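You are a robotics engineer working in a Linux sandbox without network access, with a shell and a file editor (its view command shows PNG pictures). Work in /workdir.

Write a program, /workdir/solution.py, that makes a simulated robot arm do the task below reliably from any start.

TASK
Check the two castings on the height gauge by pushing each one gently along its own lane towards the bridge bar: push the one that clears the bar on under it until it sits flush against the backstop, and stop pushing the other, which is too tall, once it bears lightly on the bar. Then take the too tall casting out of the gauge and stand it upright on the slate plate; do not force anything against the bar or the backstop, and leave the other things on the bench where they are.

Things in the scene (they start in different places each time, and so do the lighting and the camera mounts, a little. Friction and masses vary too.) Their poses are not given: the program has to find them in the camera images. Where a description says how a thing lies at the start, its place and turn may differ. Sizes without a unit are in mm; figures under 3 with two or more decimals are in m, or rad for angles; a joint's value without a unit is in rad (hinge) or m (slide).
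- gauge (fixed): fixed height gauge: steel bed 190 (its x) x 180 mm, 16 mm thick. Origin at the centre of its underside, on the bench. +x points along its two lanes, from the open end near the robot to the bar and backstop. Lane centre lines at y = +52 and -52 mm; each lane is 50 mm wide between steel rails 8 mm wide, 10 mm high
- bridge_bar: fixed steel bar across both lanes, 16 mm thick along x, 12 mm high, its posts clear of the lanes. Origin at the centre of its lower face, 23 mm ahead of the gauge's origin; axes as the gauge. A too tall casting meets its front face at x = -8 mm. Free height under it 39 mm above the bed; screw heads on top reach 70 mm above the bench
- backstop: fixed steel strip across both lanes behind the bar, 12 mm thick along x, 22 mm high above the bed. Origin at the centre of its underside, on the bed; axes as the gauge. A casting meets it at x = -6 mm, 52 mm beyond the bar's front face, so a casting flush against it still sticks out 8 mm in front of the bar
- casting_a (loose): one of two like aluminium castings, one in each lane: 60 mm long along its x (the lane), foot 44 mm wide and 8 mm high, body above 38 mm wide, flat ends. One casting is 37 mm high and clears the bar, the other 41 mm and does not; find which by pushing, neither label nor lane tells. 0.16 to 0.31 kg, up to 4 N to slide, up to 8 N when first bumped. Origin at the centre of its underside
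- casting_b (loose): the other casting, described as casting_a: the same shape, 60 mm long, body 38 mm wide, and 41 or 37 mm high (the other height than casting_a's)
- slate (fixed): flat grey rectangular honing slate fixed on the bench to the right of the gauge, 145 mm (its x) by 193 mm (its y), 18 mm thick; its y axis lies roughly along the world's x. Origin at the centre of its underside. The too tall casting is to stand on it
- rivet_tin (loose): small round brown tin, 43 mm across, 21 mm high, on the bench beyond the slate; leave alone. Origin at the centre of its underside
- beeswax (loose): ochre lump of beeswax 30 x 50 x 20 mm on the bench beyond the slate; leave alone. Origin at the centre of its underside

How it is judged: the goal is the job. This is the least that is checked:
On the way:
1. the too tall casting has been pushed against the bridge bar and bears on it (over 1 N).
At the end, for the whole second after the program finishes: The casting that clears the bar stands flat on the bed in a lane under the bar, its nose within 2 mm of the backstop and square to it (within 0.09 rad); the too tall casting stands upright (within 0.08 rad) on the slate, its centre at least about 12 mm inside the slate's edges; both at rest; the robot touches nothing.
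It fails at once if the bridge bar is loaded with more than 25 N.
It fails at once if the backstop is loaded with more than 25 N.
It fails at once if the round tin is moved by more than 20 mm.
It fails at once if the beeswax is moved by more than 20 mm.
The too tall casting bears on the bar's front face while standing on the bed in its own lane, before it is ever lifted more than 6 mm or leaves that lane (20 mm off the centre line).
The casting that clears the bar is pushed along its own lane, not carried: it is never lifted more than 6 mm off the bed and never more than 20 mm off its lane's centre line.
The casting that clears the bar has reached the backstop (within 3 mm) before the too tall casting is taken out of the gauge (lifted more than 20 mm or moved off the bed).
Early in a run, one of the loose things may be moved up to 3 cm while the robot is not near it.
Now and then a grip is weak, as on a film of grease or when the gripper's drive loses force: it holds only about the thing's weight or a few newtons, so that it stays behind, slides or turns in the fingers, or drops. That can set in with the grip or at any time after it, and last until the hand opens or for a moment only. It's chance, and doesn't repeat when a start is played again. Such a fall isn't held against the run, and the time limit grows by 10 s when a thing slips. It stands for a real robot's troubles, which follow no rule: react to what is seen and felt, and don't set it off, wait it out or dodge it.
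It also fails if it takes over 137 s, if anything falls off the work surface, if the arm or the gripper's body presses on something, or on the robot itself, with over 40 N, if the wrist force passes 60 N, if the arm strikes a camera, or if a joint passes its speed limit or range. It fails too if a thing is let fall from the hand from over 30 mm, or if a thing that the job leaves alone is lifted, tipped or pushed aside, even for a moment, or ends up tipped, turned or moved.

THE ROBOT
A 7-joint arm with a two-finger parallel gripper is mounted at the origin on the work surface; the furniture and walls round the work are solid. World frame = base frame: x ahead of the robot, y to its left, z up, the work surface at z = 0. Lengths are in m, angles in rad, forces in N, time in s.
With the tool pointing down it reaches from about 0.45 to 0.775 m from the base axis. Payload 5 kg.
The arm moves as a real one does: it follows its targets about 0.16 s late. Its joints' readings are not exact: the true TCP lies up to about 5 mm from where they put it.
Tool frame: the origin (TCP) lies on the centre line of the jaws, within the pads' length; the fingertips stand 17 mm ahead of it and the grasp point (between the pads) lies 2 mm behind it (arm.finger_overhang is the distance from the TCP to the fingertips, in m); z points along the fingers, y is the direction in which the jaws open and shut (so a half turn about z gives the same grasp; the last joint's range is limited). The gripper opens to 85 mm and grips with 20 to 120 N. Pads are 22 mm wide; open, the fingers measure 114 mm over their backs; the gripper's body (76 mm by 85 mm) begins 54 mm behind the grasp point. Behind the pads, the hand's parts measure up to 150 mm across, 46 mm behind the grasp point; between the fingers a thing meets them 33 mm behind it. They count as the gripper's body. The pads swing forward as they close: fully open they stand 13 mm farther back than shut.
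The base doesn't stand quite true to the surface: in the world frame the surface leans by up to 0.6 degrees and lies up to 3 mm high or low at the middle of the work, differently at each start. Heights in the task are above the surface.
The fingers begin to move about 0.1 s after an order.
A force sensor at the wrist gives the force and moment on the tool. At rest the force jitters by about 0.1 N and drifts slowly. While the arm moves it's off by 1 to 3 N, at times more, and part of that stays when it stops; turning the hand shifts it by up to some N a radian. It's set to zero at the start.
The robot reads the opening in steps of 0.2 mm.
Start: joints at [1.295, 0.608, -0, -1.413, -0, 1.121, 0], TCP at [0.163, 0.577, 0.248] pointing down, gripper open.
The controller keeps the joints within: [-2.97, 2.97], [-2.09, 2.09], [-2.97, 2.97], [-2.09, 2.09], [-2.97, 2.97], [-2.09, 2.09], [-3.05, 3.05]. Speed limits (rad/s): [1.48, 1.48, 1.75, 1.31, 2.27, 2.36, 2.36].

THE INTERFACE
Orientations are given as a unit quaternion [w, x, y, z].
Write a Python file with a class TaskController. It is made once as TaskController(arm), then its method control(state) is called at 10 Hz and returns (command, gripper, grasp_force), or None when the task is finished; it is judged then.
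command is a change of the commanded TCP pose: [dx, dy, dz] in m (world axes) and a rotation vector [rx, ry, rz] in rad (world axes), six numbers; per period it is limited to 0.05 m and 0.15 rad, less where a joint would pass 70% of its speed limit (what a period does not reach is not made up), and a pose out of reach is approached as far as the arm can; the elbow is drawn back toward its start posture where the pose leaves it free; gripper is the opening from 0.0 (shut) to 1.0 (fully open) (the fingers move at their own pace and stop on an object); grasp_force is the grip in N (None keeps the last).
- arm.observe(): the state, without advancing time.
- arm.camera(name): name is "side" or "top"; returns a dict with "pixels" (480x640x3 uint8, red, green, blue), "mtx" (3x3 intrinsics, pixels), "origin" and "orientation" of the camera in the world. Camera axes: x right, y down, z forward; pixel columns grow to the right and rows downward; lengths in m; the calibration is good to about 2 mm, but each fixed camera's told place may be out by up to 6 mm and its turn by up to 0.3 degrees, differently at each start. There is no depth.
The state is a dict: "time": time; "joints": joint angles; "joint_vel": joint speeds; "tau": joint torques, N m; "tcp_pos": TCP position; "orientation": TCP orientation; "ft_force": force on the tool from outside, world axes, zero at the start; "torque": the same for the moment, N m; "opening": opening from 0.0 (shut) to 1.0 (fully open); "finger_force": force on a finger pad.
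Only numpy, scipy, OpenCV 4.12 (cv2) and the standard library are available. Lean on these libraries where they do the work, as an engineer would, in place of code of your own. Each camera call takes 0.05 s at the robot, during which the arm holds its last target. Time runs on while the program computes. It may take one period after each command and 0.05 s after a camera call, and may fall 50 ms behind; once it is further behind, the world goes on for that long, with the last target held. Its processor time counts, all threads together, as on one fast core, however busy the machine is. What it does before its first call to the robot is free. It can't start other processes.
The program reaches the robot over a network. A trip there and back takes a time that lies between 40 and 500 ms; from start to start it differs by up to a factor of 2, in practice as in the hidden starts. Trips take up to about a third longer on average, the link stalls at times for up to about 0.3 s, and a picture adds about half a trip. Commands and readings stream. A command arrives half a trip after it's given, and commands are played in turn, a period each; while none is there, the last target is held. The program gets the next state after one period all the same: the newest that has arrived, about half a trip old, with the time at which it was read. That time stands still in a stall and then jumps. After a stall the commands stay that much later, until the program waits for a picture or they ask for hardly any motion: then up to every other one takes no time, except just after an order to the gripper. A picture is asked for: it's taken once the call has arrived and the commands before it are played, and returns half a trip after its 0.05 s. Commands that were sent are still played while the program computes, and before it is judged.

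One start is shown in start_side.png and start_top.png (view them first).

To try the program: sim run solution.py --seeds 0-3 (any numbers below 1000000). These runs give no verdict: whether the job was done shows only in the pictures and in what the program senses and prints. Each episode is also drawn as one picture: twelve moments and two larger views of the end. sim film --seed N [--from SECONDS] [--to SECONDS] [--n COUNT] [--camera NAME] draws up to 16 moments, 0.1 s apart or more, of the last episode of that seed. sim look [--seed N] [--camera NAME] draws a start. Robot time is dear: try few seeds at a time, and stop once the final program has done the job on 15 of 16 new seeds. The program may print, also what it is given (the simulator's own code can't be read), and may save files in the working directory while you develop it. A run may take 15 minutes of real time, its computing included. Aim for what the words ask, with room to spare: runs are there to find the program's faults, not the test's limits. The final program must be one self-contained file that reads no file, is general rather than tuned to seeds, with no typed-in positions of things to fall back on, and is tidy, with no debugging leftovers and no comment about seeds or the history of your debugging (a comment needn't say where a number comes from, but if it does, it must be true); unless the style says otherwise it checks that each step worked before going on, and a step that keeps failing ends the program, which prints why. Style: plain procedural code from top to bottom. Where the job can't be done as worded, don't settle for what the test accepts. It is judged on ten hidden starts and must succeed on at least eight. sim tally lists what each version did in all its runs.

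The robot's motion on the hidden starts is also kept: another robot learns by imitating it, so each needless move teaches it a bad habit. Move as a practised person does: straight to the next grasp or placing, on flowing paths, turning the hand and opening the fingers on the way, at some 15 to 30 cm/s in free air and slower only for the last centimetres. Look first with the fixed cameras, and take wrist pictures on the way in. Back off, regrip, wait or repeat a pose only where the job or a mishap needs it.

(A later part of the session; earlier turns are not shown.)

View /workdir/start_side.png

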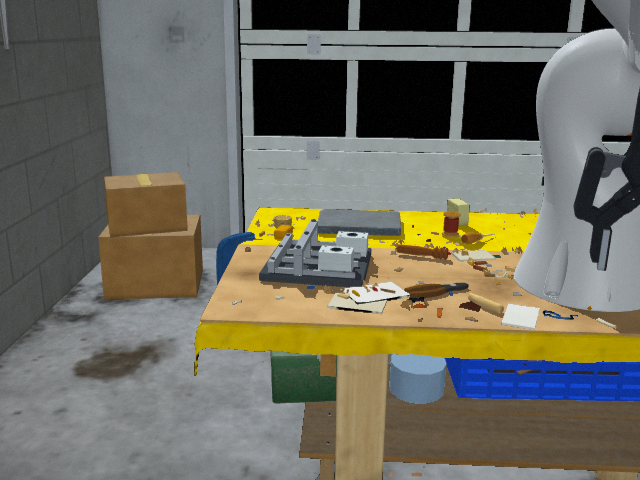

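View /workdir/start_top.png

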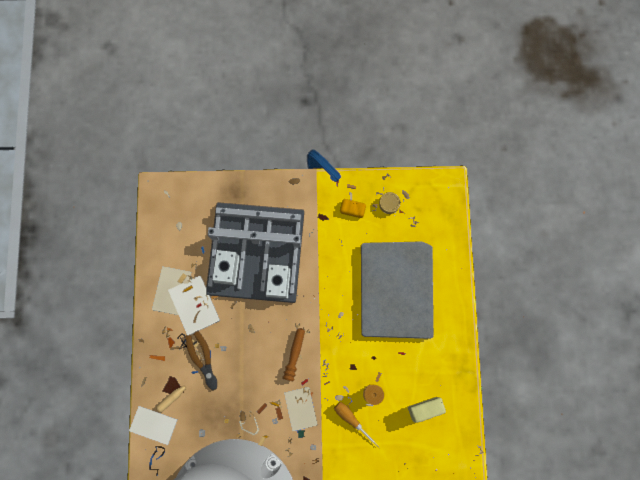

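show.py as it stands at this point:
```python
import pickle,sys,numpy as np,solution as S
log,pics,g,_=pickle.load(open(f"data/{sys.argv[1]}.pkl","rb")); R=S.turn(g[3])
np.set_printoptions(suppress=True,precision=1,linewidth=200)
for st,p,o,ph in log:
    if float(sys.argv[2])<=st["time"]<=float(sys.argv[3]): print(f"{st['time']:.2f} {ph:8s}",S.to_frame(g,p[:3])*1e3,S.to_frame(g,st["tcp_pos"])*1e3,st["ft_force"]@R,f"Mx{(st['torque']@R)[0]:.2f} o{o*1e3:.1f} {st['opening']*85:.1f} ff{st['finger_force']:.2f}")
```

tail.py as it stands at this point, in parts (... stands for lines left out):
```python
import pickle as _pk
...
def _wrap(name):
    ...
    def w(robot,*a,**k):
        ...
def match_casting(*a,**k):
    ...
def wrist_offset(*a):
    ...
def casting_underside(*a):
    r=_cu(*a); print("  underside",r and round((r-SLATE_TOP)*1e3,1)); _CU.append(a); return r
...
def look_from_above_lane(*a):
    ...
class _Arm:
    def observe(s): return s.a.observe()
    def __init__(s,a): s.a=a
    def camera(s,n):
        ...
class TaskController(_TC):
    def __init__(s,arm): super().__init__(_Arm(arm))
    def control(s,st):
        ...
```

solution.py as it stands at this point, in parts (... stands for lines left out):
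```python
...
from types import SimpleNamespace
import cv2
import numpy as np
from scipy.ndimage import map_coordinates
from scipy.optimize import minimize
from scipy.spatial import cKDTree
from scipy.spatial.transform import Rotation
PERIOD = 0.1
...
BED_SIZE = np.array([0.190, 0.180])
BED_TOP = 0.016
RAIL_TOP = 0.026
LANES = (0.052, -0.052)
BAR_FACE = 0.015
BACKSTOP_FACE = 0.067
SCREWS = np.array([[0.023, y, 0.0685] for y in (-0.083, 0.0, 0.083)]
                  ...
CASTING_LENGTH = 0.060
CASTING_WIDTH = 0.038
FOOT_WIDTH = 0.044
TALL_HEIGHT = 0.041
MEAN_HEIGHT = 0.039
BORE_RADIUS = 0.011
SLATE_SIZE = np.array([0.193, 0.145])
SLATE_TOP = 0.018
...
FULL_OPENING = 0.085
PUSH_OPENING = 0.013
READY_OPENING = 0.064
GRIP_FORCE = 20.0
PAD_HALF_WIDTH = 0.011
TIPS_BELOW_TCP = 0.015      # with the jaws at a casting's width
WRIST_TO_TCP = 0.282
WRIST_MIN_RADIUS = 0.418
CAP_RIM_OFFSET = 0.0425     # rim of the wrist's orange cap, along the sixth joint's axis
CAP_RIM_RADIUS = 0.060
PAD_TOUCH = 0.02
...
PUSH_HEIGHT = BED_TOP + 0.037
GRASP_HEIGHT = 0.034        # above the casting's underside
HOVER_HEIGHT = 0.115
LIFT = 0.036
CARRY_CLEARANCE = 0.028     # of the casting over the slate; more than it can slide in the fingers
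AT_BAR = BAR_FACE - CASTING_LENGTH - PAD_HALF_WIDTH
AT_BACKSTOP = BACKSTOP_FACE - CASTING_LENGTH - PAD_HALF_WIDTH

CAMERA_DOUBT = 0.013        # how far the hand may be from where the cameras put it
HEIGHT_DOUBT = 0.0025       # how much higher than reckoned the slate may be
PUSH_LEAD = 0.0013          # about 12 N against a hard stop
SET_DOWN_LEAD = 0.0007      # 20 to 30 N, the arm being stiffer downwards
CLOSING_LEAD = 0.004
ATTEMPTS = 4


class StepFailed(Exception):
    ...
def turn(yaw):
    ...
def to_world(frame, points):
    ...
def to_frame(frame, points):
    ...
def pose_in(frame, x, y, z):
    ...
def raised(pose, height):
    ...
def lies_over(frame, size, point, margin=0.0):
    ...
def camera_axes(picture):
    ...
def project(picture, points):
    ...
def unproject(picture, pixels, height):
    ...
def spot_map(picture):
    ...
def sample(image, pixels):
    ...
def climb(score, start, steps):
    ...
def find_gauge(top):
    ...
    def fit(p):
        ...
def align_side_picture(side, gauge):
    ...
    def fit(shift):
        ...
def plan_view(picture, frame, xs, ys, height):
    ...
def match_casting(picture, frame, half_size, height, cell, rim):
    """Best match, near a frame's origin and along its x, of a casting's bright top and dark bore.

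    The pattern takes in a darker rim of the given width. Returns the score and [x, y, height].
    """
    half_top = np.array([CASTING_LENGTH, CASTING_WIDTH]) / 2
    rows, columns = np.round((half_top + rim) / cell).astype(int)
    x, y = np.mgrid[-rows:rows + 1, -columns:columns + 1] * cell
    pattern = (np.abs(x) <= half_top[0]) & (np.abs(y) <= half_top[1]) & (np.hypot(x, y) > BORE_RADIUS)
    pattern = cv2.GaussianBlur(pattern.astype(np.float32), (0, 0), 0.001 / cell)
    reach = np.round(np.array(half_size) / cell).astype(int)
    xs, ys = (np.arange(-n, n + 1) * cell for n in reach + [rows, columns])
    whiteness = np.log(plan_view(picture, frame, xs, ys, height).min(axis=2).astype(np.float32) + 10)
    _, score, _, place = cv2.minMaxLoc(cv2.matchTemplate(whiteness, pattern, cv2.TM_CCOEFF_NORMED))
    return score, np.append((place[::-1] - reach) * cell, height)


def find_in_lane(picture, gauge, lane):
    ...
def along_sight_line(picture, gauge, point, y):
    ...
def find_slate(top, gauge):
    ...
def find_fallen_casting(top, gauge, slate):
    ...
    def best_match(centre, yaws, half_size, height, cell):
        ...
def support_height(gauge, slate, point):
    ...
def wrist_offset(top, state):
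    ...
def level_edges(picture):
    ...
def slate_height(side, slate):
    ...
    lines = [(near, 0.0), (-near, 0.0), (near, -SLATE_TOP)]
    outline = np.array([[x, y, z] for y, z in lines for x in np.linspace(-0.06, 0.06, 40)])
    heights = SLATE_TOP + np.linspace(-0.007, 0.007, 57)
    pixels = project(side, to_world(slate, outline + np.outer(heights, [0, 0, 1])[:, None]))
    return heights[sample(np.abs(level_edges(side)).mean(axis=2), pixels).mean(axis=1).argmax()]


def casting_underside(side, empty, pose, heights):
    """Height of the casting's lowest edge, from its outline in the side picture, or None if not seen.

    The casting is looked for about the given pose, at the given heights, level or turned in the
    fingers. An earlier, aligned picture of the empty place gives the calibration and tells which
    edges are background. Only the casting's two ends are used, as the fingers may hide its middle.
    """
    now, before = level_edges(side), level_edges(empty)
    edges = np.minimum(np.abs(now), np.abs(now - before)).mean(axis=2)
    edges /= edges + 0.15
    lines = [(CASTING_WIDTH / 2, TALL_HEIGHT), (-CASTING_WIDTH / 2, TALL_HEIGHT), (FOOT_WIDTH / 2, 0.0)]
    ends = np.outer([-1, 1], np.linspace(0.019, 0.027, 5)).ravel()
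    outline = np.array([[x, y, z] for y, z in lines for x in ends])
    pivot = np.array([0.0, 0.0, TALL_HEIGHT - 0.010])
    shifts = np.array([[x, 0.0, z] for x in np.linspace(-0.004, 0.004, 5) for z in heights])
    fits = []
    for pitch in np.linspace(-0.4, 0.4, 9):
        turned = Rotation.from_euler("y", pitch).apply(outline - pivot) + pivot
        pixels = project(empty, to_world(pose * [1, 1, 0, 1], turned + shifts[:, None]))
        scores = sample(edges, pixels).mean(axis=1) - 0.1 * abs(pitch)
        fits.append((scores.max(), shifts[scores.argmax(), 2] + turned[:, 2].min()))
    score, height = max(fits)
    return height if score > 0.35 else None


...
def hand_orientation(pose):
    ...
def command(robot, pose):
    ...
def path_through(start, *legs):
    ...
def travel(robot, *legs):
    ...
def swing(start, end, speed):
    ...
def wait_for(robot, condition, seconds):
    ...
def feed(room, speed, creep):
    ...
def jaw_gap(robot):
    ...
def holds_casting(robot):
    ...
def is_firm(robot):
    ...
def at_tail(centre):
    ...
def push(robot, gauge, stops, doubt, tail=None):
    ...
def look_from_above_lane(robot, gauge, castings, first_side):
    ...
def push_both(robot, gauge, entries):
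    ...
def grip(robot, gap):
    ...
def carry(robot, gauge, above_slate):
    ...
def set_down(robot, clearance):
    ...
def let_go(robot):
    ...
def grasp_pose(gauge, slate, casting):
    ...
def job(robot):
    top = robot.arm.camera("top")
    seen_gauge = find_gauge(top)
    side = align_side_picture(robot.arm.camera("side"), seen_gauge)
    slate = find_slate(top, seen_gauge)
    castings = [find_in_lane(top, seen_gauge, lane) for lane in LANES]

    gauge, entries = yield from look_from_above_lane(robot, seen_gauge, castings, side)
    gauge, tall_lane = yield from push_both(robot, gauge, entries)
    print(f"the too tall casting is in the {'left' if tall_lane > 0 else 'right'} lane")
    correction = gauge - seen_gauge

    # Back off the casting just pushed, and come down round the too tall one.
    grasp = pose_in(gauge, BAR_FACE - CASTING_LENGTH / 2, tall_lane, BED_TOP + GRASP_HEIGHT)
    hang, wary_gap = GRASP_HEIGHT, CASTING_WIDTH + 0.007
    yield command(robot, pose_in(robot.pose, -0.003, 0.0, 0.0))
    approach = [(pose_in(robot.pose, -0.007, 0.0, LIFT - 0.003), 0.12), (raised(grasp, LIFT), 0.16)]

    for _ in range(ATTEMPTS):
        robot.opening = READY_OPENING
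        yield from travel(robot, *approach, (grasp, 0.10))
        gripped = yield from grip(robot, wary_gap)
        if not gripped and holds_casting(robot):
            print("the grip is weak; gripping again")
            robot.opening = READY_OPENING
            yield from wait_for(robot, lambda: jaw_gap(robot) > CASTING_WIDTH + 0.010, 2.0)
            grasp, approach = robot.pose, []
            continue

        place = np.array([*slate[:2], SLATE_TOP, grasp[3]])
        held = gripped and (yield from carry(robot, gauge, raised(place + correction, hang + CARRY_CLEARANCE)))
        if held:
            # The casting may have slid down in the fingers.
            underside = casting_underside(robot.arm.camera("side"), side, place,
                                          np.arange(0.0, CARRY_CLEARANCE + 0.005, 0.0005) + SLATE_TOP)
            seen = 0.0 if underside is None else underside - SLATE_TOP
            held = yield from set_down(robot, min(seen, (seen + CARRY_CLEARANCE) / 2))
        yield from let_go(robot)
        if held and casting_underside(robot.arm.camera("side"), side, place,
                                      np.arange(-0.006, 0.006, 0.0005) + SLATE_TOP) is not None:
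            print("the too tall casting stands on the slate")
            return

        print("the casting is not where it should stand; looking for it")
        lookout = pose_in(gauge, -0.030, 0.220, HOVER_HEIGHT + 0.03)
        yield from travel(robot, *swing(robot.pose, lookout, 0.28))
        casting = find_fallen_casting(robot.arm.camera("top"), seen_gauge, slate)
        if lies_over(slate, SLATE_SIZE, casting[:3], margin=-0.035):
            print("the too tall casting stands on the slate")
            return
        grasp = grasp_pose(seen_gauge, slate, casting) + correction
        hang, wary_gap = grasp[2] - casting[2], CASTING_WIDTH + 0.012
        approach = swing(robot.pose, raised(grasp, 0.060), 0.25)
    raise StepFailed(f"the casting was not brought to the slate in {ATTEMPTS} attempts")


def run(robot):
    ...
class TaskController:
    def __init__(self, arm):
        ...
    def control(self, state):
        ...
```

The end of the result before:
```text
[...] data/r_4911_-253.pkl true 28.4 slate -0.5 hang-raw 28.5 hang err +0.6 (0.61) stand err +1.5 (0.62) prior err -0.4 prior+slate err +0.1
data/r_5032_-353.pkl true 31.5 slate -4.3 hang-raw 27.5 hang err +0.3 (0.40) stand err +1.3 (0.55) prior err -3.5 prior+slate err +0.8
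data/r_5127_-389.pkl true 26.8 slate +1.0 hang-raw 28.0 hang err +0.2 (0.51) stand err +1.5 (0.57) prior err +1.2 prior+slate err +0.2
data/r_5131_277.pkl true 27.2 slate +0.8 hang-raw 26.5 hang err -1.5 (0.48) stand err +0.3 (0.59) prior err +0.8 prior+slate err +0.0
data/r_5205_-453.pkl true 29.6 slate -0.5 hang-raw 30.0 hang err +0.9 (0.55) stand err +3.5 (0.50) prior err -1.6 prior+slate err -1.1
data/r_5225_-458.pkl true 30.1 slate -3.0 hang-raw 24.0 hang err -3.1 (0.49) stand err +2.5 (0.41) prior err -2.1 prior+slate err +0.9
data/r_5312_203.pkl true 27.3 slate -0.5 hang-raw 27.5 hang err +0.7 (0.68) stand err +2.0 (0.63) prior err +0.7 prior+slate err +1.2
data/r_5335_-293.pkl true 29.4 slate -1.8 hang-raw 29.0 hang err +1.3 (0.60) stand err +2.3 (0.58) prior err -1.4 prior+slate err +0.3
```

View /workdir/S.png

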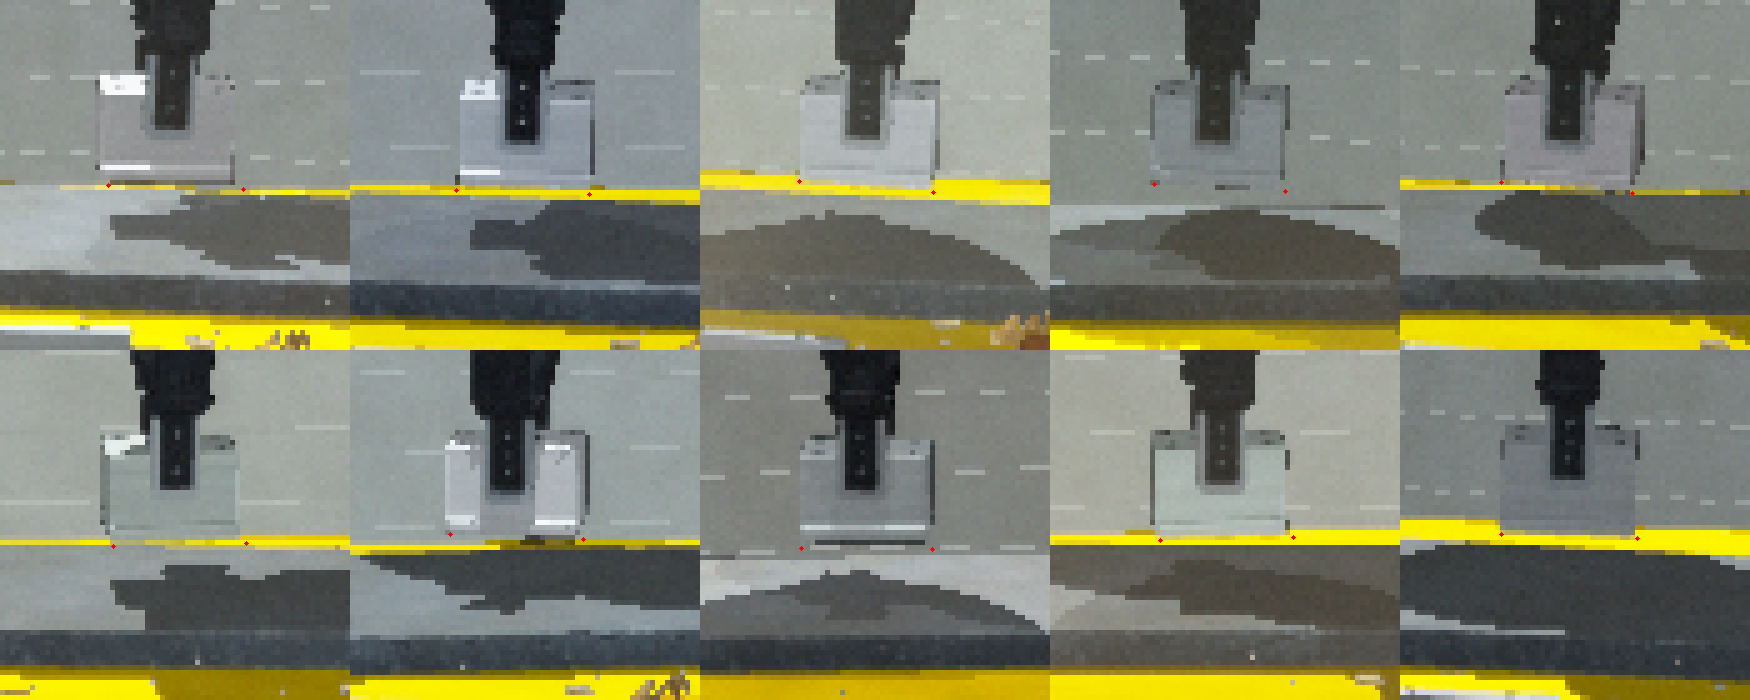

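```bash
cd /workdir; python3 - <<'E'
s=open("solution.py").read()
def rep(a,b):
    global s
    assert s.count(a)==1,a
    s=s.replace(a,b)
rep("HEIGHT_DOUBT = 0.0025","HEIGHT_DOUBT = 0.002 ")
rep("np.linspace(-0.004, 0.004, 5)","np.linspace(-0.006, 0.006, 7)")
rep("score > 0.35","score > 0.33")
rep("    castings = [find_in_lane(top","    slate_top = slate_height(side, slate)\n    castings = [find_in_lane(top")
rep("np.array([*slate[:2], SLATE_TOP, grasp[3]])","np.array([*slate[:2], slate_top, grasp[3]])")
rep("""            # The casting may have slid down in the fingers.
            underside = casting_underside(robot.arm.camera("side"), side, place,
                                          np.arange(0.0, CARRY_CLEARANCE + 0.005, 0.0005) + SLATE_TOP)
            seen = 0.0 if underside is None else underside - SLATE_TOP
            held = yield from set_down(robot, min(seen, (seen + CARRY_CLEARANCE) / 2))
        yield from let_go(robot)
        if held and casting_underside(robot.arm.camera("side"), side, place,
                                      np.arange(-0.006, 0.006, 0.0005) + SLATE_TOP) is not None:
""","""            # The casting may have slid down in the fingers; unseen, it is felt down all the way.
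            seen = casting_clearance(robot.arm.camera("side"), side, place, CARRY_CLEARANCE + 0.005) or 0.0
            held = yield from set_down(robot, min(seen, (seen + CARRY_CLEARANCE) / 2))
        yield from let_go(robot)
        if held and casting_clearance(robot.arm.camera("side"), side, place, 0.005) is not None:
""")
rep('''def casting_underside(side, empty, pose, heights):
    """Height of the casting's lowest edge, from its outline in the side picture, or None if not seen.

    The casting is looked for about the given pose, at the given heights, level or turned in the
    fingers. An earlier, aligned picture of the empty place gives the calibration and tells which
    edges are background. Only the casting's two ends are used, as the fingers may hide its middle.''',
'''def casting_clearance(side, empty, place, highest):
    """How far the casting's lowest edge is above place in the side picture, or None if it is not seen.

    The casting's outline is looked for up to the highest clearance, level or turned in the fingers.
    An earlier, aligned picture of the empty place gives the calibration and tells which edges are
    background. Only the casting's two ends are used, as the fingers may hide its middle.''')
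rep("    shifts = np.array([[x, 0.0, z]","    heights = np.arange(-0.004, highest, 0.0005)\n    shifts = np.array([[x, 0.0, z]")
rep("to_world(pose * [1, 1, 0, 1], turned","to_world(place, turned")
open("solution.py","w").write(s)
E
sed -i 's/casting_underside/casting_clearance/g; s/round((r-SLATE_TOP)\*1e3,1)/round(r*1e3,1)/' tail.py
cat > inj.py <<'E'
_TC2=TaskController
class TaskController(_TC2):
    n=0
    def control(s,st):
        c=super().control(st)
        if c is not None and _PH[-1]=="carry":
            s.n+=1
            if _A<=s.n<=_B: c=(c[0],.041/.085,c[2])
        return c
E
mk(){ { cat solution.py tail.py; echo "_A,_B=$2,$3"; cat inj.py; } > $1; }
mk i1.py 1 3; mk i2.py 1 7; mk i3.py 9 12; mk i4.py 12 15
sim run i1.py --seeds 11; sim run i2.py --seeds 12; sim run i3.py --seeds 13; sim run i4.py --seeds 14
```

```text
seed 11: ran (33.16 s)
  peaks (forces smoothed over 0.04 s; joint_speed as a share of its limit): {'wrist_N': 16.84, 'joint_speed': 0.33}
  printed:
      wrist [-0.6 -3.3  0. ]
      entries [[52.5, -95.8, 1.4], [-51.5, -72.2, 1.4]] first [-96.5, -71.5]
      push 5.9-17.7 -> [-4.   7.4] [ 519.8   -6.9   53.  -170.2]
      push 19.1-21.5 -> [-56.   -0.7] [ 450.4  -98.9   53.  -170.2]
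    the too tall casting is in the right lane
      grip 22.9-24.8 -> True [ 490.2 -106.2   50.  -170.2]
      carry 24.8-26.8 -> True [ 412.8 -353.5   79.5 -170.2]
      underside 11.5
      set_down 26.8-30.0 -> True [ 412.8 -353.5   68.1 -170.2]
      let_go 30.0-31.0 -> None [ 412.8 -353.5  138.5 -170.2]
      underside 2.0
    the too tall casting stands on the slate
       r_5069_-545 [0.93, 0.93, 0.93, 0.93] 
       peak |F| xyz: {'start': [13.0, 1.2, 11.8], 'push': [4.8, 1.8, 3.8], 'grip': [0.9, 0.7, 1.3], 'carry': [1.6, 2.1, 5.2], 'set_down': [1.5, 0.6, 2.5], 'let_go': [2.6, 1.2, 9.5]}
seed 11 drawn, picture: /workdir/pics/film_27_11.png
1 run
seed 12: ran (35.48 s)
  peaks (forces smoothed over 0.04 s; joint_speed as a share of its limit): {'wrist_N': 25.84, 'joint_speed': 0.37}
  printed:
      wrist [-1.1 -6.7  0. ]
      entries [[51.5, -90.7, 0.9], [-52.0, -74.5, 1.2]] first [-90.5, -75.0]
      push 5.3-8.7 -> [-56.  -2.] [ 428.    18.8   53.  -129.9]
      push 9.9-13.4 -> [-4.  -0.2] [ 465.8  -90.9   53.  -129.9]
    the too tall casting is in the left lane
      grip 15.1-16.7 -> True [ 467.4   13.7   50.  -129.9]
      carry 16.7-18.0 -> False [ 427.9 -146.9   85.9 -129.9]
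      let_go 18.0-19.0 -> None [ 427.9 -146.9  156.3 -129.9]
    the casting is not where it should stand; looking for it
      grip 22.7-24.8 -> True [ 466.    12.7   50.  -140. ]
      carry 24.8-27.4 -> True [ 366.5 -367.8   80.5 -140. ]
      underside 25.5
      set_down 27.4-32.5 -> True [ 366.5 -367.8   52.5 -140. ]
      let_go 32.5-33.5 -> None [ 366.5 -367.8  122.9 -140. ]
      underside -0.5
    the too tall casting stands on the slate
       r_4787_-329 [0.95, 0.94, 0.93, 0.87] (0.66, 1.0, -1.0)
       peak |F| xyz: {'start': [13.0, 2.1, 12.4], 'push': [4.8, 1.1, 3.4], 'grip': [0.8, 1.5, 1.0], 'carry': [1.6, 2.6, 5.9], 'let_go': [5.4, 3.6, 25.7], 'set_down': [0.5, 0.8, 3.1]}
seed 12 drawn, picture: /workdir/pics/film_28_12.png
1 run
seed 13: ran (41.68 s)
  peaks (forces smoothed over 0.04 s; joint_speed as a share of its limit): {'wrist_N': 25.42, 'joint_speed': 0.36}
  printed:
      wrist [-1.1 -6.7  0. ]
      entries [[53.0, -98.7, 0.9], [-51.5, -73.5, 1.2]] first [-98.5, -74.0]
      push 6.4-11.3 -> [-56.  -6.] [ 443.    21.3   53.  -102.9]
      push 12.5-16.8 -> [-4.  -0.4] [ 483.4  -89.1   53.  -102.9]
    the too tall casting is in the left lane
      grip 18.5-21.2 -> True [ 482.3   15.1   50.  -102.9]
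      carry 21.2-23.3 -> False [ 385.  -310.4   81.3 -102.9]
      let_go 23.3-24.3 -> None [ 385.  -310.4  151.7 -102.9]
    the casting is not where it should stand; looking for it
      grip 29.2-33.1 -> True [ 461.4  -32.5   50.  -110. ]
      carry 33.1-35.4 -> True [ 368.9 -349.2   80.  -110. ]
      underside 32.0
      set_down 35.4-38.3 -> True [ 368.9 -349.2   51.1 -110. ]
      let_go 38.3-39.3 -> None [ 368.9 -349.2  121.5 -110. ]
      underside 2.0
    the too tall casting stands on the slate
       r_4990_-309 [0.95, 0.95, 0.93, 0.89] (0.79, 1.0, 0.0)
       peak |F| xyz: {'start': [12.7, 2.3, 12.0], 'push': [2.1, 1.2, 1.5], 'grip': [1.4, 12.4, 22.8], 'carry': [1.9, 12.4, 22.9], 'let_go': [1.9, 1.6, 10.2], 'set_down': [1.2, 1.2, 3.3]}
seed 13 drawn, picture: /workdir/pics/film_29_13.png
1 run
seed 14: ran (46.62 s)
  peaks (forces smoothed over 0.04 s; joint_speed as a share of its limit): {'wrist_N': 19.57, 'joint_speed': 0.35}
  printed:
      wrist [ -1.6 -11.4  -0. ]
      entries [[52.0, -81.2, 1.5], [-51.5, -86.6, 0.8]] first [-82.0, -86.5]
      push 6.3-18.1 -> [-4.   2.4] [529.8  17.1  53.   84. ]
      push 19.5-22.3 -> [-56.  -1.] [485.7 -90.6  53.   84. ]
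    the too tall casting is in the right lane
      grip 23.7-25.6 -> True [526.1 -84.1  50.   84. ]
      carry 25.6-27.6 -> True [ 437.  -314.6   79.    84. ]
      underside None
      set_down 27.6-28.7 -> False [ 437.  -314.6   79.    84. ]
      let_go 28.7-29.7 -> None [ 437.  -314.6  149.4   84. ]
    the casting is not where it should stand; looking for it
      grip 35.2-37.8 -> True [ 490.7 -205.8   40.   -30. ]
      carry 37.8-39.2 -> True [ 437.  -314.6   85.   -30. ]
      underside 23.0
      set_down 39.2-43.4 -> True [ 437.  -314.6   61.6  -30. ]
      let_go 43.4-44.3 -> None [ 437.  -314.6  132.   -30. ]
      underside 1.0
    the too tall casting stands on the slate
       r_5362_-232 [0.94, 0.94, 0.94, 0.89] (0.57, 4.0, -2.0)
       peak |F| xyz: {'start': [12.4, 2.2, 11.7], 'push': [4.3, 1.1, 3.5], 'grip': [0.9, 0.7, 0.7], 'carry': [2.5, 1.5, 22.2], 'set_down': [1.1, 1.0, 2.0], 'let_go': [3.0, 2.4, 19.2]}
seed 14 drawn, picture: /workdir/pics/film_30_14.png
1 run
```

```bash
cd /workdir; python3 - <<'E'
import pickle,cv2,numpy as np,solution as S
T=[]
for n in ("r_4787_-329","r_4990_-309","r_5362_-232"):
    log,pics,g,cu=pickle.load(open(f"data/{n}.pkl","rb")); p=[p for k,p in pics if k=="top"][-1]
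    T.append(cv2.resize(cv2.getRectSubPix(p["pixels"],(220,160),tuple(S.project(p,np.array([.48,-.14,0])).round()+.5))[...,::-1],None,fx=3,fy=3,interpolation=cv2.INTER_CUBIC))
cv2.imwrite("T.png",np.hstack(T))
E
python3 show.py r_5362_-232 6.2 18.2 | awk 'NR%3==0'; python3 show.py r_5362_-232 36 39.3;  python3 show.py r_4990_-309 31 34
```

View /workdir/T.png

View /workdir/pics/film_30_14.png

```text
6.41 push     [-93.8  40.7  53. ] [-98.2  42.   82.4] [0.1 0.2 0.2] Mx-0.01 o13.0 13.0 ff0.00
6.71 push     [-86.3  40.7  53. ] [-98.8  40.8  57.3] [-0.   1.  -0.6] Mx-0.01 o13.0 13.0 ff0.00
7.02 push     [-78.8  40.7  53. ] [-96.5  40.7  53.2] [-0.6  0.2 -0. ] Mx-0.00 o13.0 13.0 ff0.00
7.33 push     [-71.3  40.7  53. ] [-89.2  40.7  53. ] [-0.1  0.5  0.1] Mx-0.00 o13.0 13.0 ff0.00
7.58 push     [-63.8  40.7  53. ] [-82.7  40.8  53. ] [-0.1  0.4 -0.3] Mx-0.00 o13.0 13.0 ff0.00
7.92 push     [-59.6  40.7  53. ] [-74.2  40.7  53. ] [-0.5  0.4  0.1] Mx-0.02 o13.0 13.0 ff0.22
8.23 push     [-58.9  40.7  53. ] [-66.5  40.8  53. ] [-0.6  0.3 -0.1] Mx-0.00 o13.0 13.0 ff0.21
8.52 push     [-58.9  40.7  53. ] [-60.9  40.8  53. ] [-0.5  0.4 -0. ] Mx-0.00 o13.0 13.0 ff0.20
8.80 push     [-58.1  40.7  53. ] [-59.2  40.8  53. ] [-0.5  0.5 -0. ] Mx0.00 o13.0 13.0 ff0.19
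9.10 push     [-57.7  40.7  53. ] [-59.   40.8  53. ] [-0.8  0.5 -0.3] Mx0.01 o13.0 13.0 ff0.18
9.42 push     [-57.3  40.7  53. ] [-58.6  40.7  53. ] [-0.9  0.4 -0.5] Mx-0.00 o13.0 13.0 ff0.18
9.70 push     [-56.6  40.7  53. ] [-57.9  40.8  53. ] [-0.8  0.3 -0.3] Mx0.01 o13.0 13.0 ff0.18
10.00 push     [-56.3  40.7  53. ] [-57.6  40.8  53. ] [-0.8  0.4 -0.1] Mx0.00 o13.0 13.0 ff0.18
10.33 push     [-55.6  40.7  53. ] [-56.9  40.8  53. ] [-0.6  0.2 -0.3] Mx-0.00 o13.0 13.0 ff0.18
10.63 push     [-55.2  40.7  53. ] [-56.5  40.7  53. ] [-0.6  0.2 -0.4] Mx0.01 o13.0 13.0 ff0.18
10.93 push     [-54.7  40.7  53. ] [-56.   40.8  53. ] [-0.6  0.5 -0.3] Mx0.00 o13.0 13.0 ff0.18
11.23 push     [-54.1  40.7  53. ] [-55.4  40.8  53. ] [-0.7  0.4 -0.5] Mx0.00 o13.0 13.0 ff0.18
11.53 push     [-53.7  40.7  53. ] [-55.   40.7  53. ] [-0.7  0.3 -0.3] Mx0.00 o13.0 13.0 ff0.18
11.82 push     [-53.1  40.7  53. ] [-54.4  40.8  53. ] [-0.5  0.1 -0.6] Mx-0.00 o13.0 13.0 ff0.18
12.11 push     [-52.7  40.7  53. ] [-54.   40.7  53. ] [-0.7  0.1 -0.6] Mx-0.00 o13.0 13.0 ff0.18
12.38 push     [-52.2  40.7  53. ] [-53.5  40.8  53. ] [-0.6  0.5 -0.5] Mx-0.00 o13.0 13.0 ff0.18
12.69 push     [-51.7  40.7  53. ] [-53.   40.7  53. ] [-0.5  0.1 -0.4] Mx-0.00 o13.0 13.0 ff0.18
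12.97 push     [-51.3  40.7  53. ] [-52.6  40.7  53. ] [-0.6  0.4 -0.4] Mx0.00 o13.0 13.0 ff0.18
13.32 push     [-50.7  40.7  53. ] [-52.   40.8  53. ] [-0.7  0.4 -0.3] Mx0.00 o13.0 13.0 ff0.18
13.63 push     [-50.2  40.7  53. ] [-51.5  40.7  53. ] [-0.7  0.4 -0.3] Mx-0.01 o13.0 13.0 ff0.18
13.93 push     [-45.4  40.7  53. ] [-51.   40.7  53. ] [-0.6  0.4 -0.4] Mx0.00 o13.0 13.0 ff0.18
14.23 push     [-31.9  40.7  53. ] [-50.5  40.7  53. ] [-0.5  0.6 -0.4] Mx-0.00 o13.0 13.0 ff0.18
14.51 push     [-18.4  40.7  53. ] [-49.6  40.7  53. ] [-1.3  0.5 -0.3] Mx-0.01 o13.0 13.0 ff0.24
14.82 push     [-8.7 40.7 53. ] [-38.5  40.7  53. ] [-0.4  0.2 -0. ] Mx-0.00 o13.0 13.0 ff0.20
15.09 push     [-6.9 40.7 53. ] [-26.2  40.8  53. ] [-0.1 -0.2  0.4] Mx0.01 o13.0 13.0 ff0.22
15.43 push     [-6.9 40.7 53. ] [-12.1  40.7  53. ] [-0.5  0.2  0.3] Mx-0.01 o13.0 13.0 ff0.21
15.71 push     [-6.6 40.7 53. ] [-7.8 40.7 53. ] [-0.7  0.1  0. ] Mx0.01 o13.0 13.0 ff0.22
16.02 push     [-5.7 40.7 53. ] [-7.  40.7 53. ] [-0.7  0.2  0.1] Mx0.00 o13.0 13.0 ff0.22
16.33 push     [-5.6 40.7 53. ] [-6.9 40.8 53. ] [-0.9  0.2 -0.1] Mx0.00 o13.0 13.0 ff0.21
16.63 push     [-5.  40.7 53. ] [-6.3 40.7 53. ] [-0.6  0.3 -0.2] Mx0.00 o13.0 13.0 ff0.21
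16.93 push     [-4.5 40.7 53. ] [-5.8 40.7 53. ] [-0.6 -0.   0.1] Mx0.00 o13.0 13.0 ff0.21
17.22 push     [-4.2 40.7 53. ] [-5.5 40.7 53. ] [-0.6  0.2  0.1] Mx0.00 o13.0 13.0 ff0.21
17.53 push     [-3.6 40.7 53. ] [-4.8 40.7 53. ] [-0.6  0.  -0.1] Mx0.01 o13.0 13.0 ff0.20
17.80 push     [-3.1 40.7 53. ] [-4.4 40.7 53. ] [-0.7  0.2 -0. ] Mx0.00 o13.0 13.0 ff0.20
18.12 start    [-3.8 40.7 53. ] [-4.2 40.8 53. ] [-4.9  0.7  3.5] Mx0.11 o13.0 13.0 ff2.37
36.05 grip     [ -60.7 -178.1   40. ] [ -60.7 -178.1   40.1] [-0.2  0.2 -0.1] Mx-0.00 o45.9 49.9 ff0.00
36.12 grip     [ -60.7 -178.1   40. ] [ -60.7 -178.1   40. ] [-0.2  0.3  0.1] Mx0.00 o45.9 49.9 ff0.00
36.27 grip     [ -60.7 -178.1   40. ] [ -60.7 -178.1   40. ] [-0.2  0.3 -0.1] Mx0.00 o45.9 49.9 ff0.00
36.34 grip     [ -60.7 -178.1   40. ] [ -60.7 -178.1   40. ] [-0.   0.3 -0.1] Mx0.00 o45.9 49.9 ff0.00
36.48 grip     [ -60.7 -178.1   40. ] [ -60.7 -178.1   40. ] [-0.2  0.3  0. ] Mx0.00 o42.6 46.6 ff0.00
36.57 grip     [ -60.7 -178.1   40. ] [ -60.7 -178.1   40. ] [-0.2  0.5  0.1] Mx0.00 o42.0 46.0 ff0.00
36.64 grip     [ -60.7 -178.1   40. ] [ -60.7 -178.1   40. ] [-0.1  0.2 -0.2] Mx-0.01 o42.0 46.0 ff0.00
36.74 grip     [ -60.7 -178.1   40. ] [ -60.7 -178.1   40. ] [-0.2  0.3 -0.1] Mx-0.00 o42.0 46.0 ff0.00
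36.82 grip     [ -60.7 -178.1   40. ] [ -60.7 -178.1   40. ] [-0.2  0.3  0.2] Mx-0.00 o42.0 46.0 ff0.00
36.96 grip     [ -60.7 -178.1   40. ] [ -60.7 -178.1   40. ] [-0.2  0.2 -0.1] Mx0.01 o42.0 46.0 ff0.00
37.05 grip     [ -60.7 -178.1   40. ] [ -60.7 -178.1   40. ] [-0.1  0.3 -0.2] Mx0.00 o40.5 44.5 ff0.00
37.17 grip     [ -60.7 -178.1   40. ] [ -60.7 -178.1   40. ] [-0.3  0.2 -0.1] Mx0.00 o0.0 42.1 ff0.00
37.27 grip     [ -60.7 -178.1   40. ] [ -60.7 -178.1   40. ] [-0.1  0.2  0.1] Mx0.01 o0.0 42.1 ff0.00
37.35 grip     [ -60.7 -178.1   40. ] [ -60.7 -178.1   40. ] [-0.2  0.3  0.1] Mx0.01 o0.0 42.1 ff0.00
37.47 grip     [ -60.7 -178.1   40. ] [ -60.7 -178.1   40. ] [-0.3  0.2  0. ] Mx0.00 o0.0 42.1 ff0.00
37.56 grip     [ -60.7 -178.1   40. ] [ -60.7 -178.2   40. ] [-0.3  0.1 -0.1] Mx0.00 o0.0 42.1 ff0.00
37.64 grip     [ -60.7 -178.1   40. ] [ -60.7 -178.1   40. ] [-0.2  0.2 -0.2] Mx-0.00 o0.0 41.5 ff0.00
37.77 carry    [ -60.7 -178.1   41.7] [ -60.7 -178.1   40. ] [-2.5  0.9 22.2] Mx0.40 o0.0 37.4 ff20.70
37.88 carry    [ -60.7 -178.1   46.7] [ -60.6 -178.2   40.1] [-0.4  0.2  4.1] Mx-0.05 o0.0 37.2 ff20.11
37.97 carry    [ -60.7 -178.1   55. ] [ -60.6 -178.2   40.1] [-0.5  0.1  4.2] Mx-0.05 o0.0 37.2 ff20.11
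38.07 carry    [ -61.4 -179.4   64.4] [ -60.6 -178.2   40.1] [-0.4  0.2  4.2] Mx-0.05 o0.0 37.2 ff20.11
38.16 carry    [ -64.8 -185.    71.9] [ -60.6 -178.2   40.1] [-0.4  0.4  4.2] Mx-0.04 o0.0 37.2 ff20.11
38.24 carry    [ -72.  -196.9   76.6] [ -60.6 -178.2   40.1] [-0.4  0.4  4.3] Mx-0.05 o0.0 37.2 ff20.11
38.28 carry    [ -82.2 -213.8   79.1] [ -60.6 -178.2   40.1] [-0.2  0.1  2.5] Mx-0.09 o0.0 37.2 ff19.95
38.48 carry    [ -93.6 -232.6   80.7] [ -60.8 -178.1   42.6] [ 0.4  0.4 -2.6] Mx0.00 o0.0 37.2 ff20.26
38.56 carry    [-104.9 -251.4   82.3] [ -60.8 -178.1   46.5] [ 0.1  1.  -2.6] Mx0.00 o0.0 37.2 ff20.26
38.65 carry    [-114.6 -267.4   83.7] [ -60.9 -178.3   52.8] [-0.4  0.5 -2. ] Mx0.01 o0.0 37.2 ff20.26
38.77 carry    [-120.8 -277.6   84.6] [ -62.  -180.4   62.2] [ 0.9  1.2 -2.1] Mx0.05 o0.0 37.2 ff20.27
38.84 carry    [-123.1 -281.6   85. ] [ -64.2 -184.2   67.7] [ 0.9  1.4 -0.9] Mx0.08 o0.0 37.2 ff20.27
38.97 carry    [-123.4 -282.    85. ] [ -71.7 -196.8   74.5] [ 0.2  0.8 -2.7] Mx0.06 o0.0 37.2 ff20.27
39.07 carry    [-123.4 -282.    85. ] [ -80.7 -211.9   77.7] [ 1.4 -0.2 -1.7] Mx0.04 o0.0 37.2 ff20.27
39.17 set_down [-123.4 -282.    83.8] [ -91.1 -229.3   80. ] [ 0.7  0.3 -1.7] Mx0.01 o0.0 37.2 ff20.27
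31.07 grip     [-37.3  -4.8  50. ] [-37.2  -1.6  50. ] [ 0.8 -0.9  1. ] Mx-0.34 o43.7 46.0 ff0.83
31.15 grip     [-37.3  -5.4  50. ] [-37.3  -1.6  50. ] [ 0.7 -1.   1. ] Mx-0.34 o43.7 46.0 ff0.83
31.23 grip     [-37.3  -5.4  50. ] [-37.2  -1.5  50. ] [ 0.6 -1.   1. ] Mx-0.34 o0.0 46.0 ff0.83
31.33 grip     [-37.3  -5.4  50. ] [-37.2  -1.5  50. ] [ 0.7 -0.8  0.9] Mx-0.34 o0.0 46.0 ff0.83
31.43 grip     [-37.3  -5.4  50. ] [-37.2  -2.   50.1] [-0.4 -8.   7.4] Mx-1.99 o0.0 43.9 ff7.67
31.52 grip     [-37.3  -5.4  50. ] [-37.2  -2.2  50.1] [-0.3 -5.   6.6] Mx-1.40 o0.0 43.9 ff7.67
31.66 grip     [-37.3  -5.4  50. ] [-37.2  -2.8  50.1] [0.1 5.4 8. ] Mx0.87 o0.0 43.9 ff7.68
31.74 grip     [-37.3  -5.4  50. ] [-37.   -3.4  50.2] [ 0.7  7.2 11.7] Mx1.17 o0.0 43.9 ff8.68
31.85 grip     [-37.3  -5.4  50. ] [-36.9  -4.3  50.3] [ 0.7  8.5 15.1] Mx1.47 o0.0 43.9 ff10.01
31.95 grip     [-37.3  -5.4  50. ] [-36.8  -4.6  50.4] [-0.7 11.6 21.7] Mx2.00 o0.0 43.3 ff18.24
32.02 grip     [-37.3  -5.4  50. ] [-36.8  -4.7  50.4] [-0.2 11.2 22.4] Mx1.97 o0.0 43.3 ff18.34
32.12 grip     [-37.3  -5.4  50. ] [-36.8  -4.7  50.4] [-0.2 11.7 22.3] Mx2.05 o0.0 43.3 ff18.40
32.24 grip     [-37.3  -5.4  50. ] [-36.8  -4.7  50.4] [-0.2 11.8 22.8] Mx2.03 o0.0 43.3 ff18.47
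32.35 grip     [-37.3  -5.4  50. ] [-36.8  -4.7  50.4] [-0.3 12.2 22.6] Mx2.13 o0.0 43.3 ff18.45
32.45 grip     [-37.3  -5.4  50. ] [-36.8  -4.7  50.4] [-0.1 12.3 22.8] Mx2.15 o0.0 43.3 ff18.45
32.52 grip     [-37.3  -5.4  50. ] [-36.8  -4.7  50.4] [-0.2 12.4 22.8] Mx2.15 o0.0 43.3 ff18.45
32.61 grip     [-37.3  -5.4  50. ] [-36.8  -4.7  50.4] [-0.2 12.3 22.7] Mx2.15 o0.0 43.3 ff18.45
32.71 grip     [-37.3  -5.4  50. ] [-36.8  -4.7  50.4] [-0.2 12.2 22.8] Mx2.14 o0.0 43.3 ff18.45
32.84 grip     [-37.3  -5.4  50. ] [-36.8  -4.7  50.4] [-0.2 12.2 22.6] Mx2.14 o0.0 43.3 ff18.45
32.97 grip     [-37.3  -5.4  50. ] [-36.8  -4.7  50.4] [-0.4 12.2 22.8] Mx2.13 o0.0 43.3 ff18.44
33.06 carry    [-37.4  -5.4  51.7] [-36.8  -4.7  50.4] [-0.1 12.  22.8] Mx2.11 o0.0 43.3 ff18.45
33.16 carry    [-37.7  -5.4  56.7] [-36.8  -4.8  50.4] [-0.1 12.1 22.6] Mx2.10 o0.0 43.3 ff18.45
33.23 carry    [-38.1  -5.4  65. ] [-36.8  -4.8  50.4] [-0.3 12.  22.8] Mx2.10 o0.0 43.3 ff18.45
33.33 carry    [-38.7  -6.9  74.3] [-36.8  -4.8  50.4] [-0.2 12.2 22.8] Mx2.10 o0.0 43.3 ff18.45
33.45 carry    [-39.1 -13.4  81.3] [-36.8  -4.8  50.4] [-0.2 12.1 22.9] Mx2.12 o0.0 43.3 ff18.46
33.57 carry    [-39.3 -27.3  85. ] [-36.8  -4.7  50.4] [-0.2 12.4 22.8] Mx2.15 o0.0 43.3 ff18.45
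33.66 carry    [-39.3 -47.1  86. ] [-36.8  -4.8  50.6] [ 0.5 10.7 18.7] Mx1.88 o0.0 43.3 ff18.27
33.76 carry    [-39.3 -69.1  86. ] [-37.1  -5.2  51.5] [ 1.3  0.7 -3.3] Mx0.01 o0.0 42.8 ff19.16
33.86 carry    [-39.3 -91.1  86. ] [-37.7  -5.5  54.7] [ 0.8  0.6 -3.2] Mx0.01 o0.0 42.8 ff19.16
33.96 carry    [ -39.7 -113.1   86. ] [-38.   -5.5  60.3] [ 1.1  1.  -3.2] Mx0.03 o0.0 42.8 ff19.17
```

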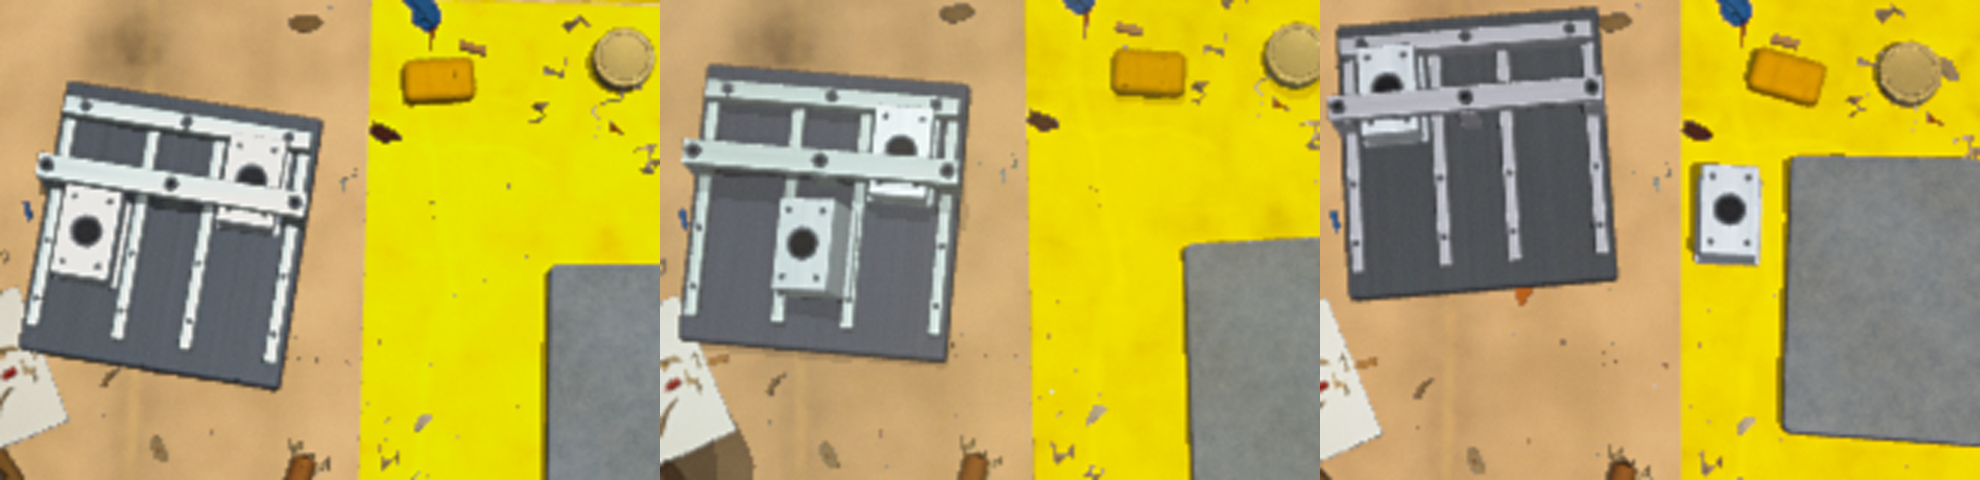

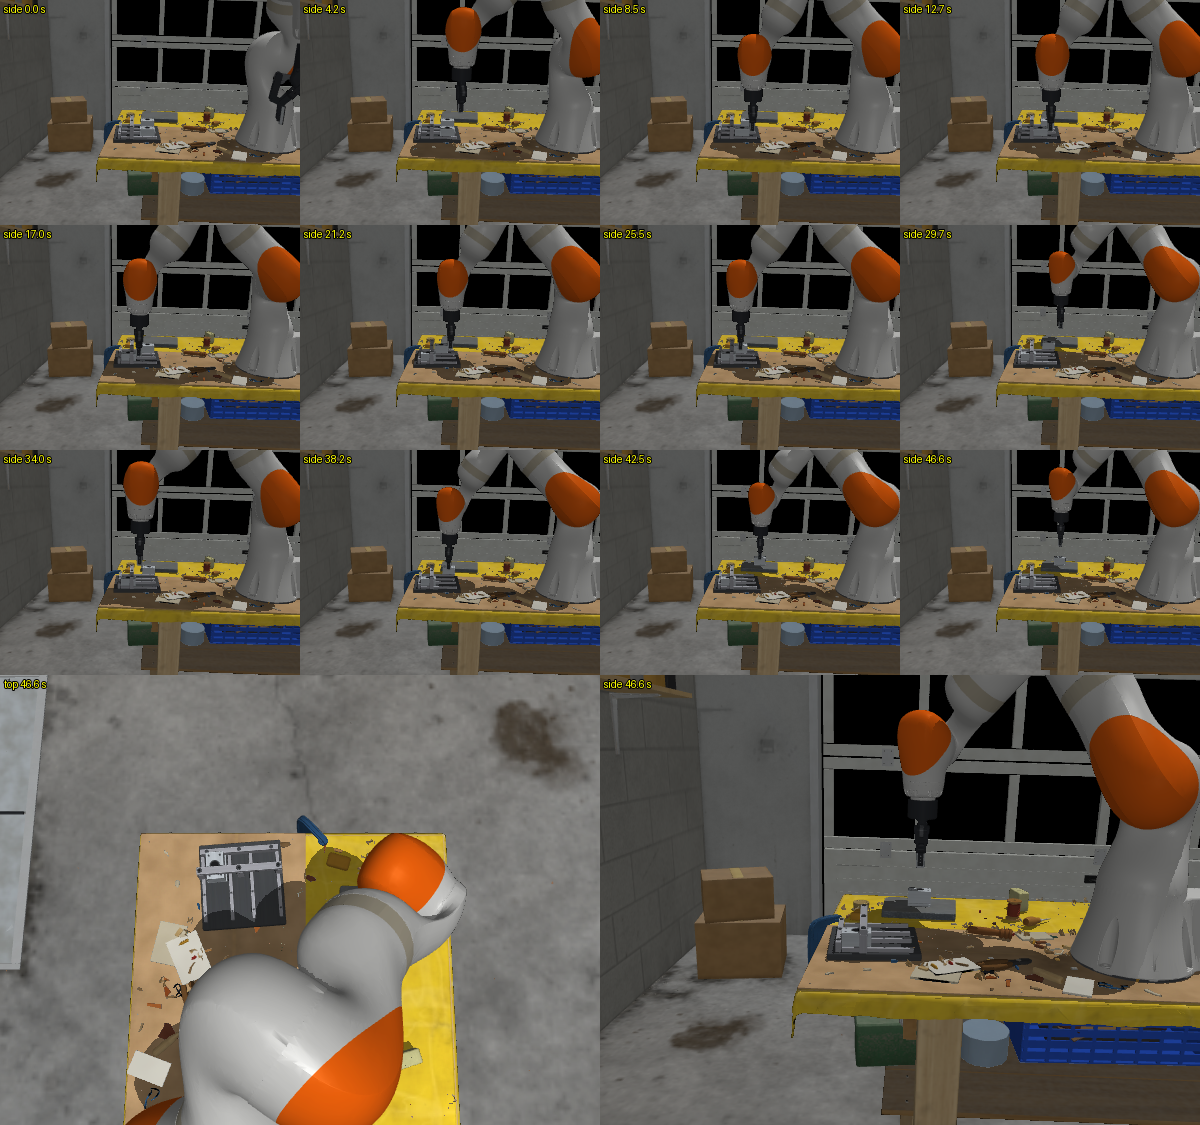

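```bash
cd /workdir; cat > ft.py <<'E'
import pickle,glob,numpy as np,types,cv2
for off in (10,40,70):
    S=types.ModuleType("S"); exec(open("solution.py").read().replace("astype(np.float32) + 10)\n    _, score","astype(np.float32) + %d)\n    _, score"%off),S.__dict__)
    for rim in (.004,.0,-.002):
      out=[]
      for n in ("r_4787_-329","r_4990_-309","r_5362_-232"):
        log,pics,g,cu=pickle.load(open(f"data/{n}.pkl","rb")); p=[p for k,p in pics if k=="top"][-1]; sl=S.find_slate(pics[0][1],g)
        c=S.find_fallen_casting(p,g,sl) if off==10 and rim==.004 else C[n]
        C=globals().setdefault("C",{}); C[n]=c
        a=S.match_casting(p,c*[1,1,0,1],(.012,.012),c[2]+.041,.001,rim)[0]
        b=max(S.match_casting(p,S.pose_in(g,.037,l,0)+[0,0,0,dy],(.015,.015),.055,.001,rim)[0] for l in S.LANES for dy in (0,1.57))
        out.append((round(a,2),round(b,2)))
      print(off,rim,out)
import solution as S
for f in sorted(glob.glob("data/r_*")):
    log,pics,g,cu=pickle.load(open(f,"rb")); g=S.find_gauge(pics[0][1]); tail=S.at_tail(S.find_in_lane(pics[0][1],g,.052)[0])
    L=[l for l in log if l[3]=="push"]; x=np.array([S.to_frame(g,l[0]["tcp_pos"])[0] for l in L]); ff=np.array([l[0]["finger_force"] for l in L])
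    i=np.argmax(ff>.02); j=np.argmax(ff>1.0); e=x[j]-(S.AT_BAR if x[j]<-.03 else S.AT_BACKSTOP)
    print(f,"lo %.1f hi %.1f"%((x[i-1]-tail-e)*1e3,(x[i]-tail-e)*1e3),"min slide ff %.2f"%ff[i+1:j].min(), "e %.1f"%(e*1e3))
E
python3 ft.py
```

```text
10 0.004 [(0.77, 0.57), (0.86, 0.6), (0.79, 0.56)]
10 0.0 [(0.9, 0.71), (0.85, 0.7), (0.9, 0.68)]
10 -0.002 [(0.94, 0.74), (0.92, 0.73), (0.94, 0.71)]
40 0.004 [(0.78, 0.57), (0.87, 0.61), (0.86, 0.58)]
40 0.0 [(0.89, 0.71), (0.85, 0.7), (0.9, 0.68)]
40 -0.002 [(0.95, 0.74), (0.93, 0.72), (0.95, 0.71)]
70 0.004 [(0.78, 0.57), (0.87, 0.61), (0.88, 0.58)]
70 0.0 [(0.89, 0.7), (0.85, 0.69), (0.9, 0.68)]
70 -0.002 [(0.95, 0.74), (0.93, 0.72), (0.95, 0.72)]
data/r_4693_-595.pkl lo -1.5 hi 0.7 min slide ff 0.21 e -9.5
data/r_4698_-419.pkl lo -0.3 hi 1.3 min slide ff 0.15 e -3.2
data/r_4787_-329.pkl lo -0.3 hi 2.5 min slide ff 0.23 e -2.4
data/r_4911_-253.pkl lo -2.4 hi -0.6 min slide ff 0.11 e -2.0
data/r_4990_-309.pkl lo -2.2 hi 1.3 min slide ff 0.19 e -6.4
data/r_5032_-353.pkl lo -2.9 hi 1.0 min slide ff 0.17 e -4.3
data/r_5069_-545.pkl lo -1.0 hi 1.3 min slide ff 0.15 e 7.3
data/r_5127_-389.pkl lo -2.3 hi -0.5 min slide ff 0.16 e 3.6
data/r_5131_277.pkl lo -1.8 hi 0.6 min slide ff 0.16 e 1.7
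data/r_5205_-453.pkl lo -1.2 hi 1.0 min slide ff 0.16 e -7.0
data/r_5225_-458.pkl lo -0.9 hi 1.4 min slide ff 0.00 e -1.0
data/r_5312_203.pkl lo 0.5 hi 3.2 min slide ff 0.12 e -1.7
data/r_5335_-293.pkl lo -1.6 hi 0.8 min slide ff 0.23 e -1.9
data/r_5362_-232.pkl lo -0.4 hi 2.0 min slide ff 0.18 e -0.3
```

```bash
cd /workdir; python3 - <<'E'
import pickle,glob,numpy as np,solution as S
for f in sorted(glob.glob("data/r_*")):
    log,pics,g,cu=pickle.load(open(f,"rb"))
    L=[l for l in log if l[3]=="push"]; ff=np.array([l[0]["finger_force"] for l in L]); i=np.argmax(ff>.02); j=np.argmax(ff>1)
    my=np.array([l[0]["torque"]@S.turn(g[3])[:,1] for l in L])
    print(f,ff[i-2:i+5].round(2),my[i-4:i+3].round(2),[(k-i,round(S.to_frame(g,L[k][0]["tcp_pos"])[0]*1e3,1).item()) for k in range(i,j) if ff[k]<.02])
E
```

```text
data/r_4693_-595.pkl [0.   0.   0.2  0.23 0.23 0.23 0.24] [-0.18 -0.18 -0.19 -0.18 -0.06 -0.06 -0.05] []
data/r_4698_-419.pkl [0.   0.   0.15 0.18 0.19 0.19 0.18] [-0.12 -0.09 -0.09 -0.08 -0.01 -0.    0.01] []
data/r_4787_-329.pkl [0.   0.   0.24 0.23 0.24 0.24 0.25] [-0.14 -0.12 -0.12 -0.11  0.    0.01  0.02] []
data/r_4911_-253.pkl [0.   0.   0.22 0.16 0.15 0.15 0.15] [-0.05 -0.05 -0.04 -0.02  0.04  0.06  0.07] []
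data/r_4990_-309.pkl [0.   0.   0.16 0.19 0.2  0.2  0.2 ] [-0.1  -0.09 -0.08 -0.07  0.    0.04  0.04] []
data/r_5032_-353.pkl [0.   0.   0.26 0.2  0.19 0.18 0.18] [-0.04 -0.03 -0.04 -0.02  0.06  0.08  0.09] []
data/r_5069_-545.pkl [0.   0.   0.2  0.19 0.2  0.18 0.18] [-0.01 -0.   -0.01 -0.    0.08  0.08  0.09] []
data/r_5127_-389.pkl [0.   0.   0.05 0.18 0.18 0.18 0.18] [-0.01 -0.   -0.01 -0.01  0.03  0.08  0.09] []
data/r_5131_277.pkl [0.   0.   0.34 0.21 0.22 0.21 0.21] [0.   0.01 0.01 0.01 0.14 0.1  0.11] []
data/r_5205_-453.pkl [0.   0.   0.34 0.27 0.25 0.2  0.19] [-0.03 -0.03 -0.04 -0.04  0.11  0.07  0.07] []
data/r_5225_-458.pkl [0.   0.   0.16 0.21 0.19 0.19 0.2 ] [-0.05 -0.03 -0.03 -0.05  0.02  0.04  0.04] [(np.int64(78), -107.0), (np.int64(79), -107.5), (np.int64(80), -107.4), (np.int64(81), -107.3), (np.int64(82), -106.9), (np.int64(83), -104.4), (np.int64(84), -101.4)]
data/r_5312_203.pkl [0.   0.01 0.12 0.13 0.13 0.13 0.13] [ 0.01  0.01 -0.    0.    0.06  0.06  0.06] []
data/r_5335_-293.pkl [0.   0.   0.16 0.29 0.29 0.29 0.29] [0.   0.   0.01 0.01 0.08 0.11 0.12] []
data/r_5362_-232.pkl [0.   0.   0.22 0.21 0.22 0.21 0.21] [ 0.01 -0.01  0.   -0.    0.09  0.09  0.09] []
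```

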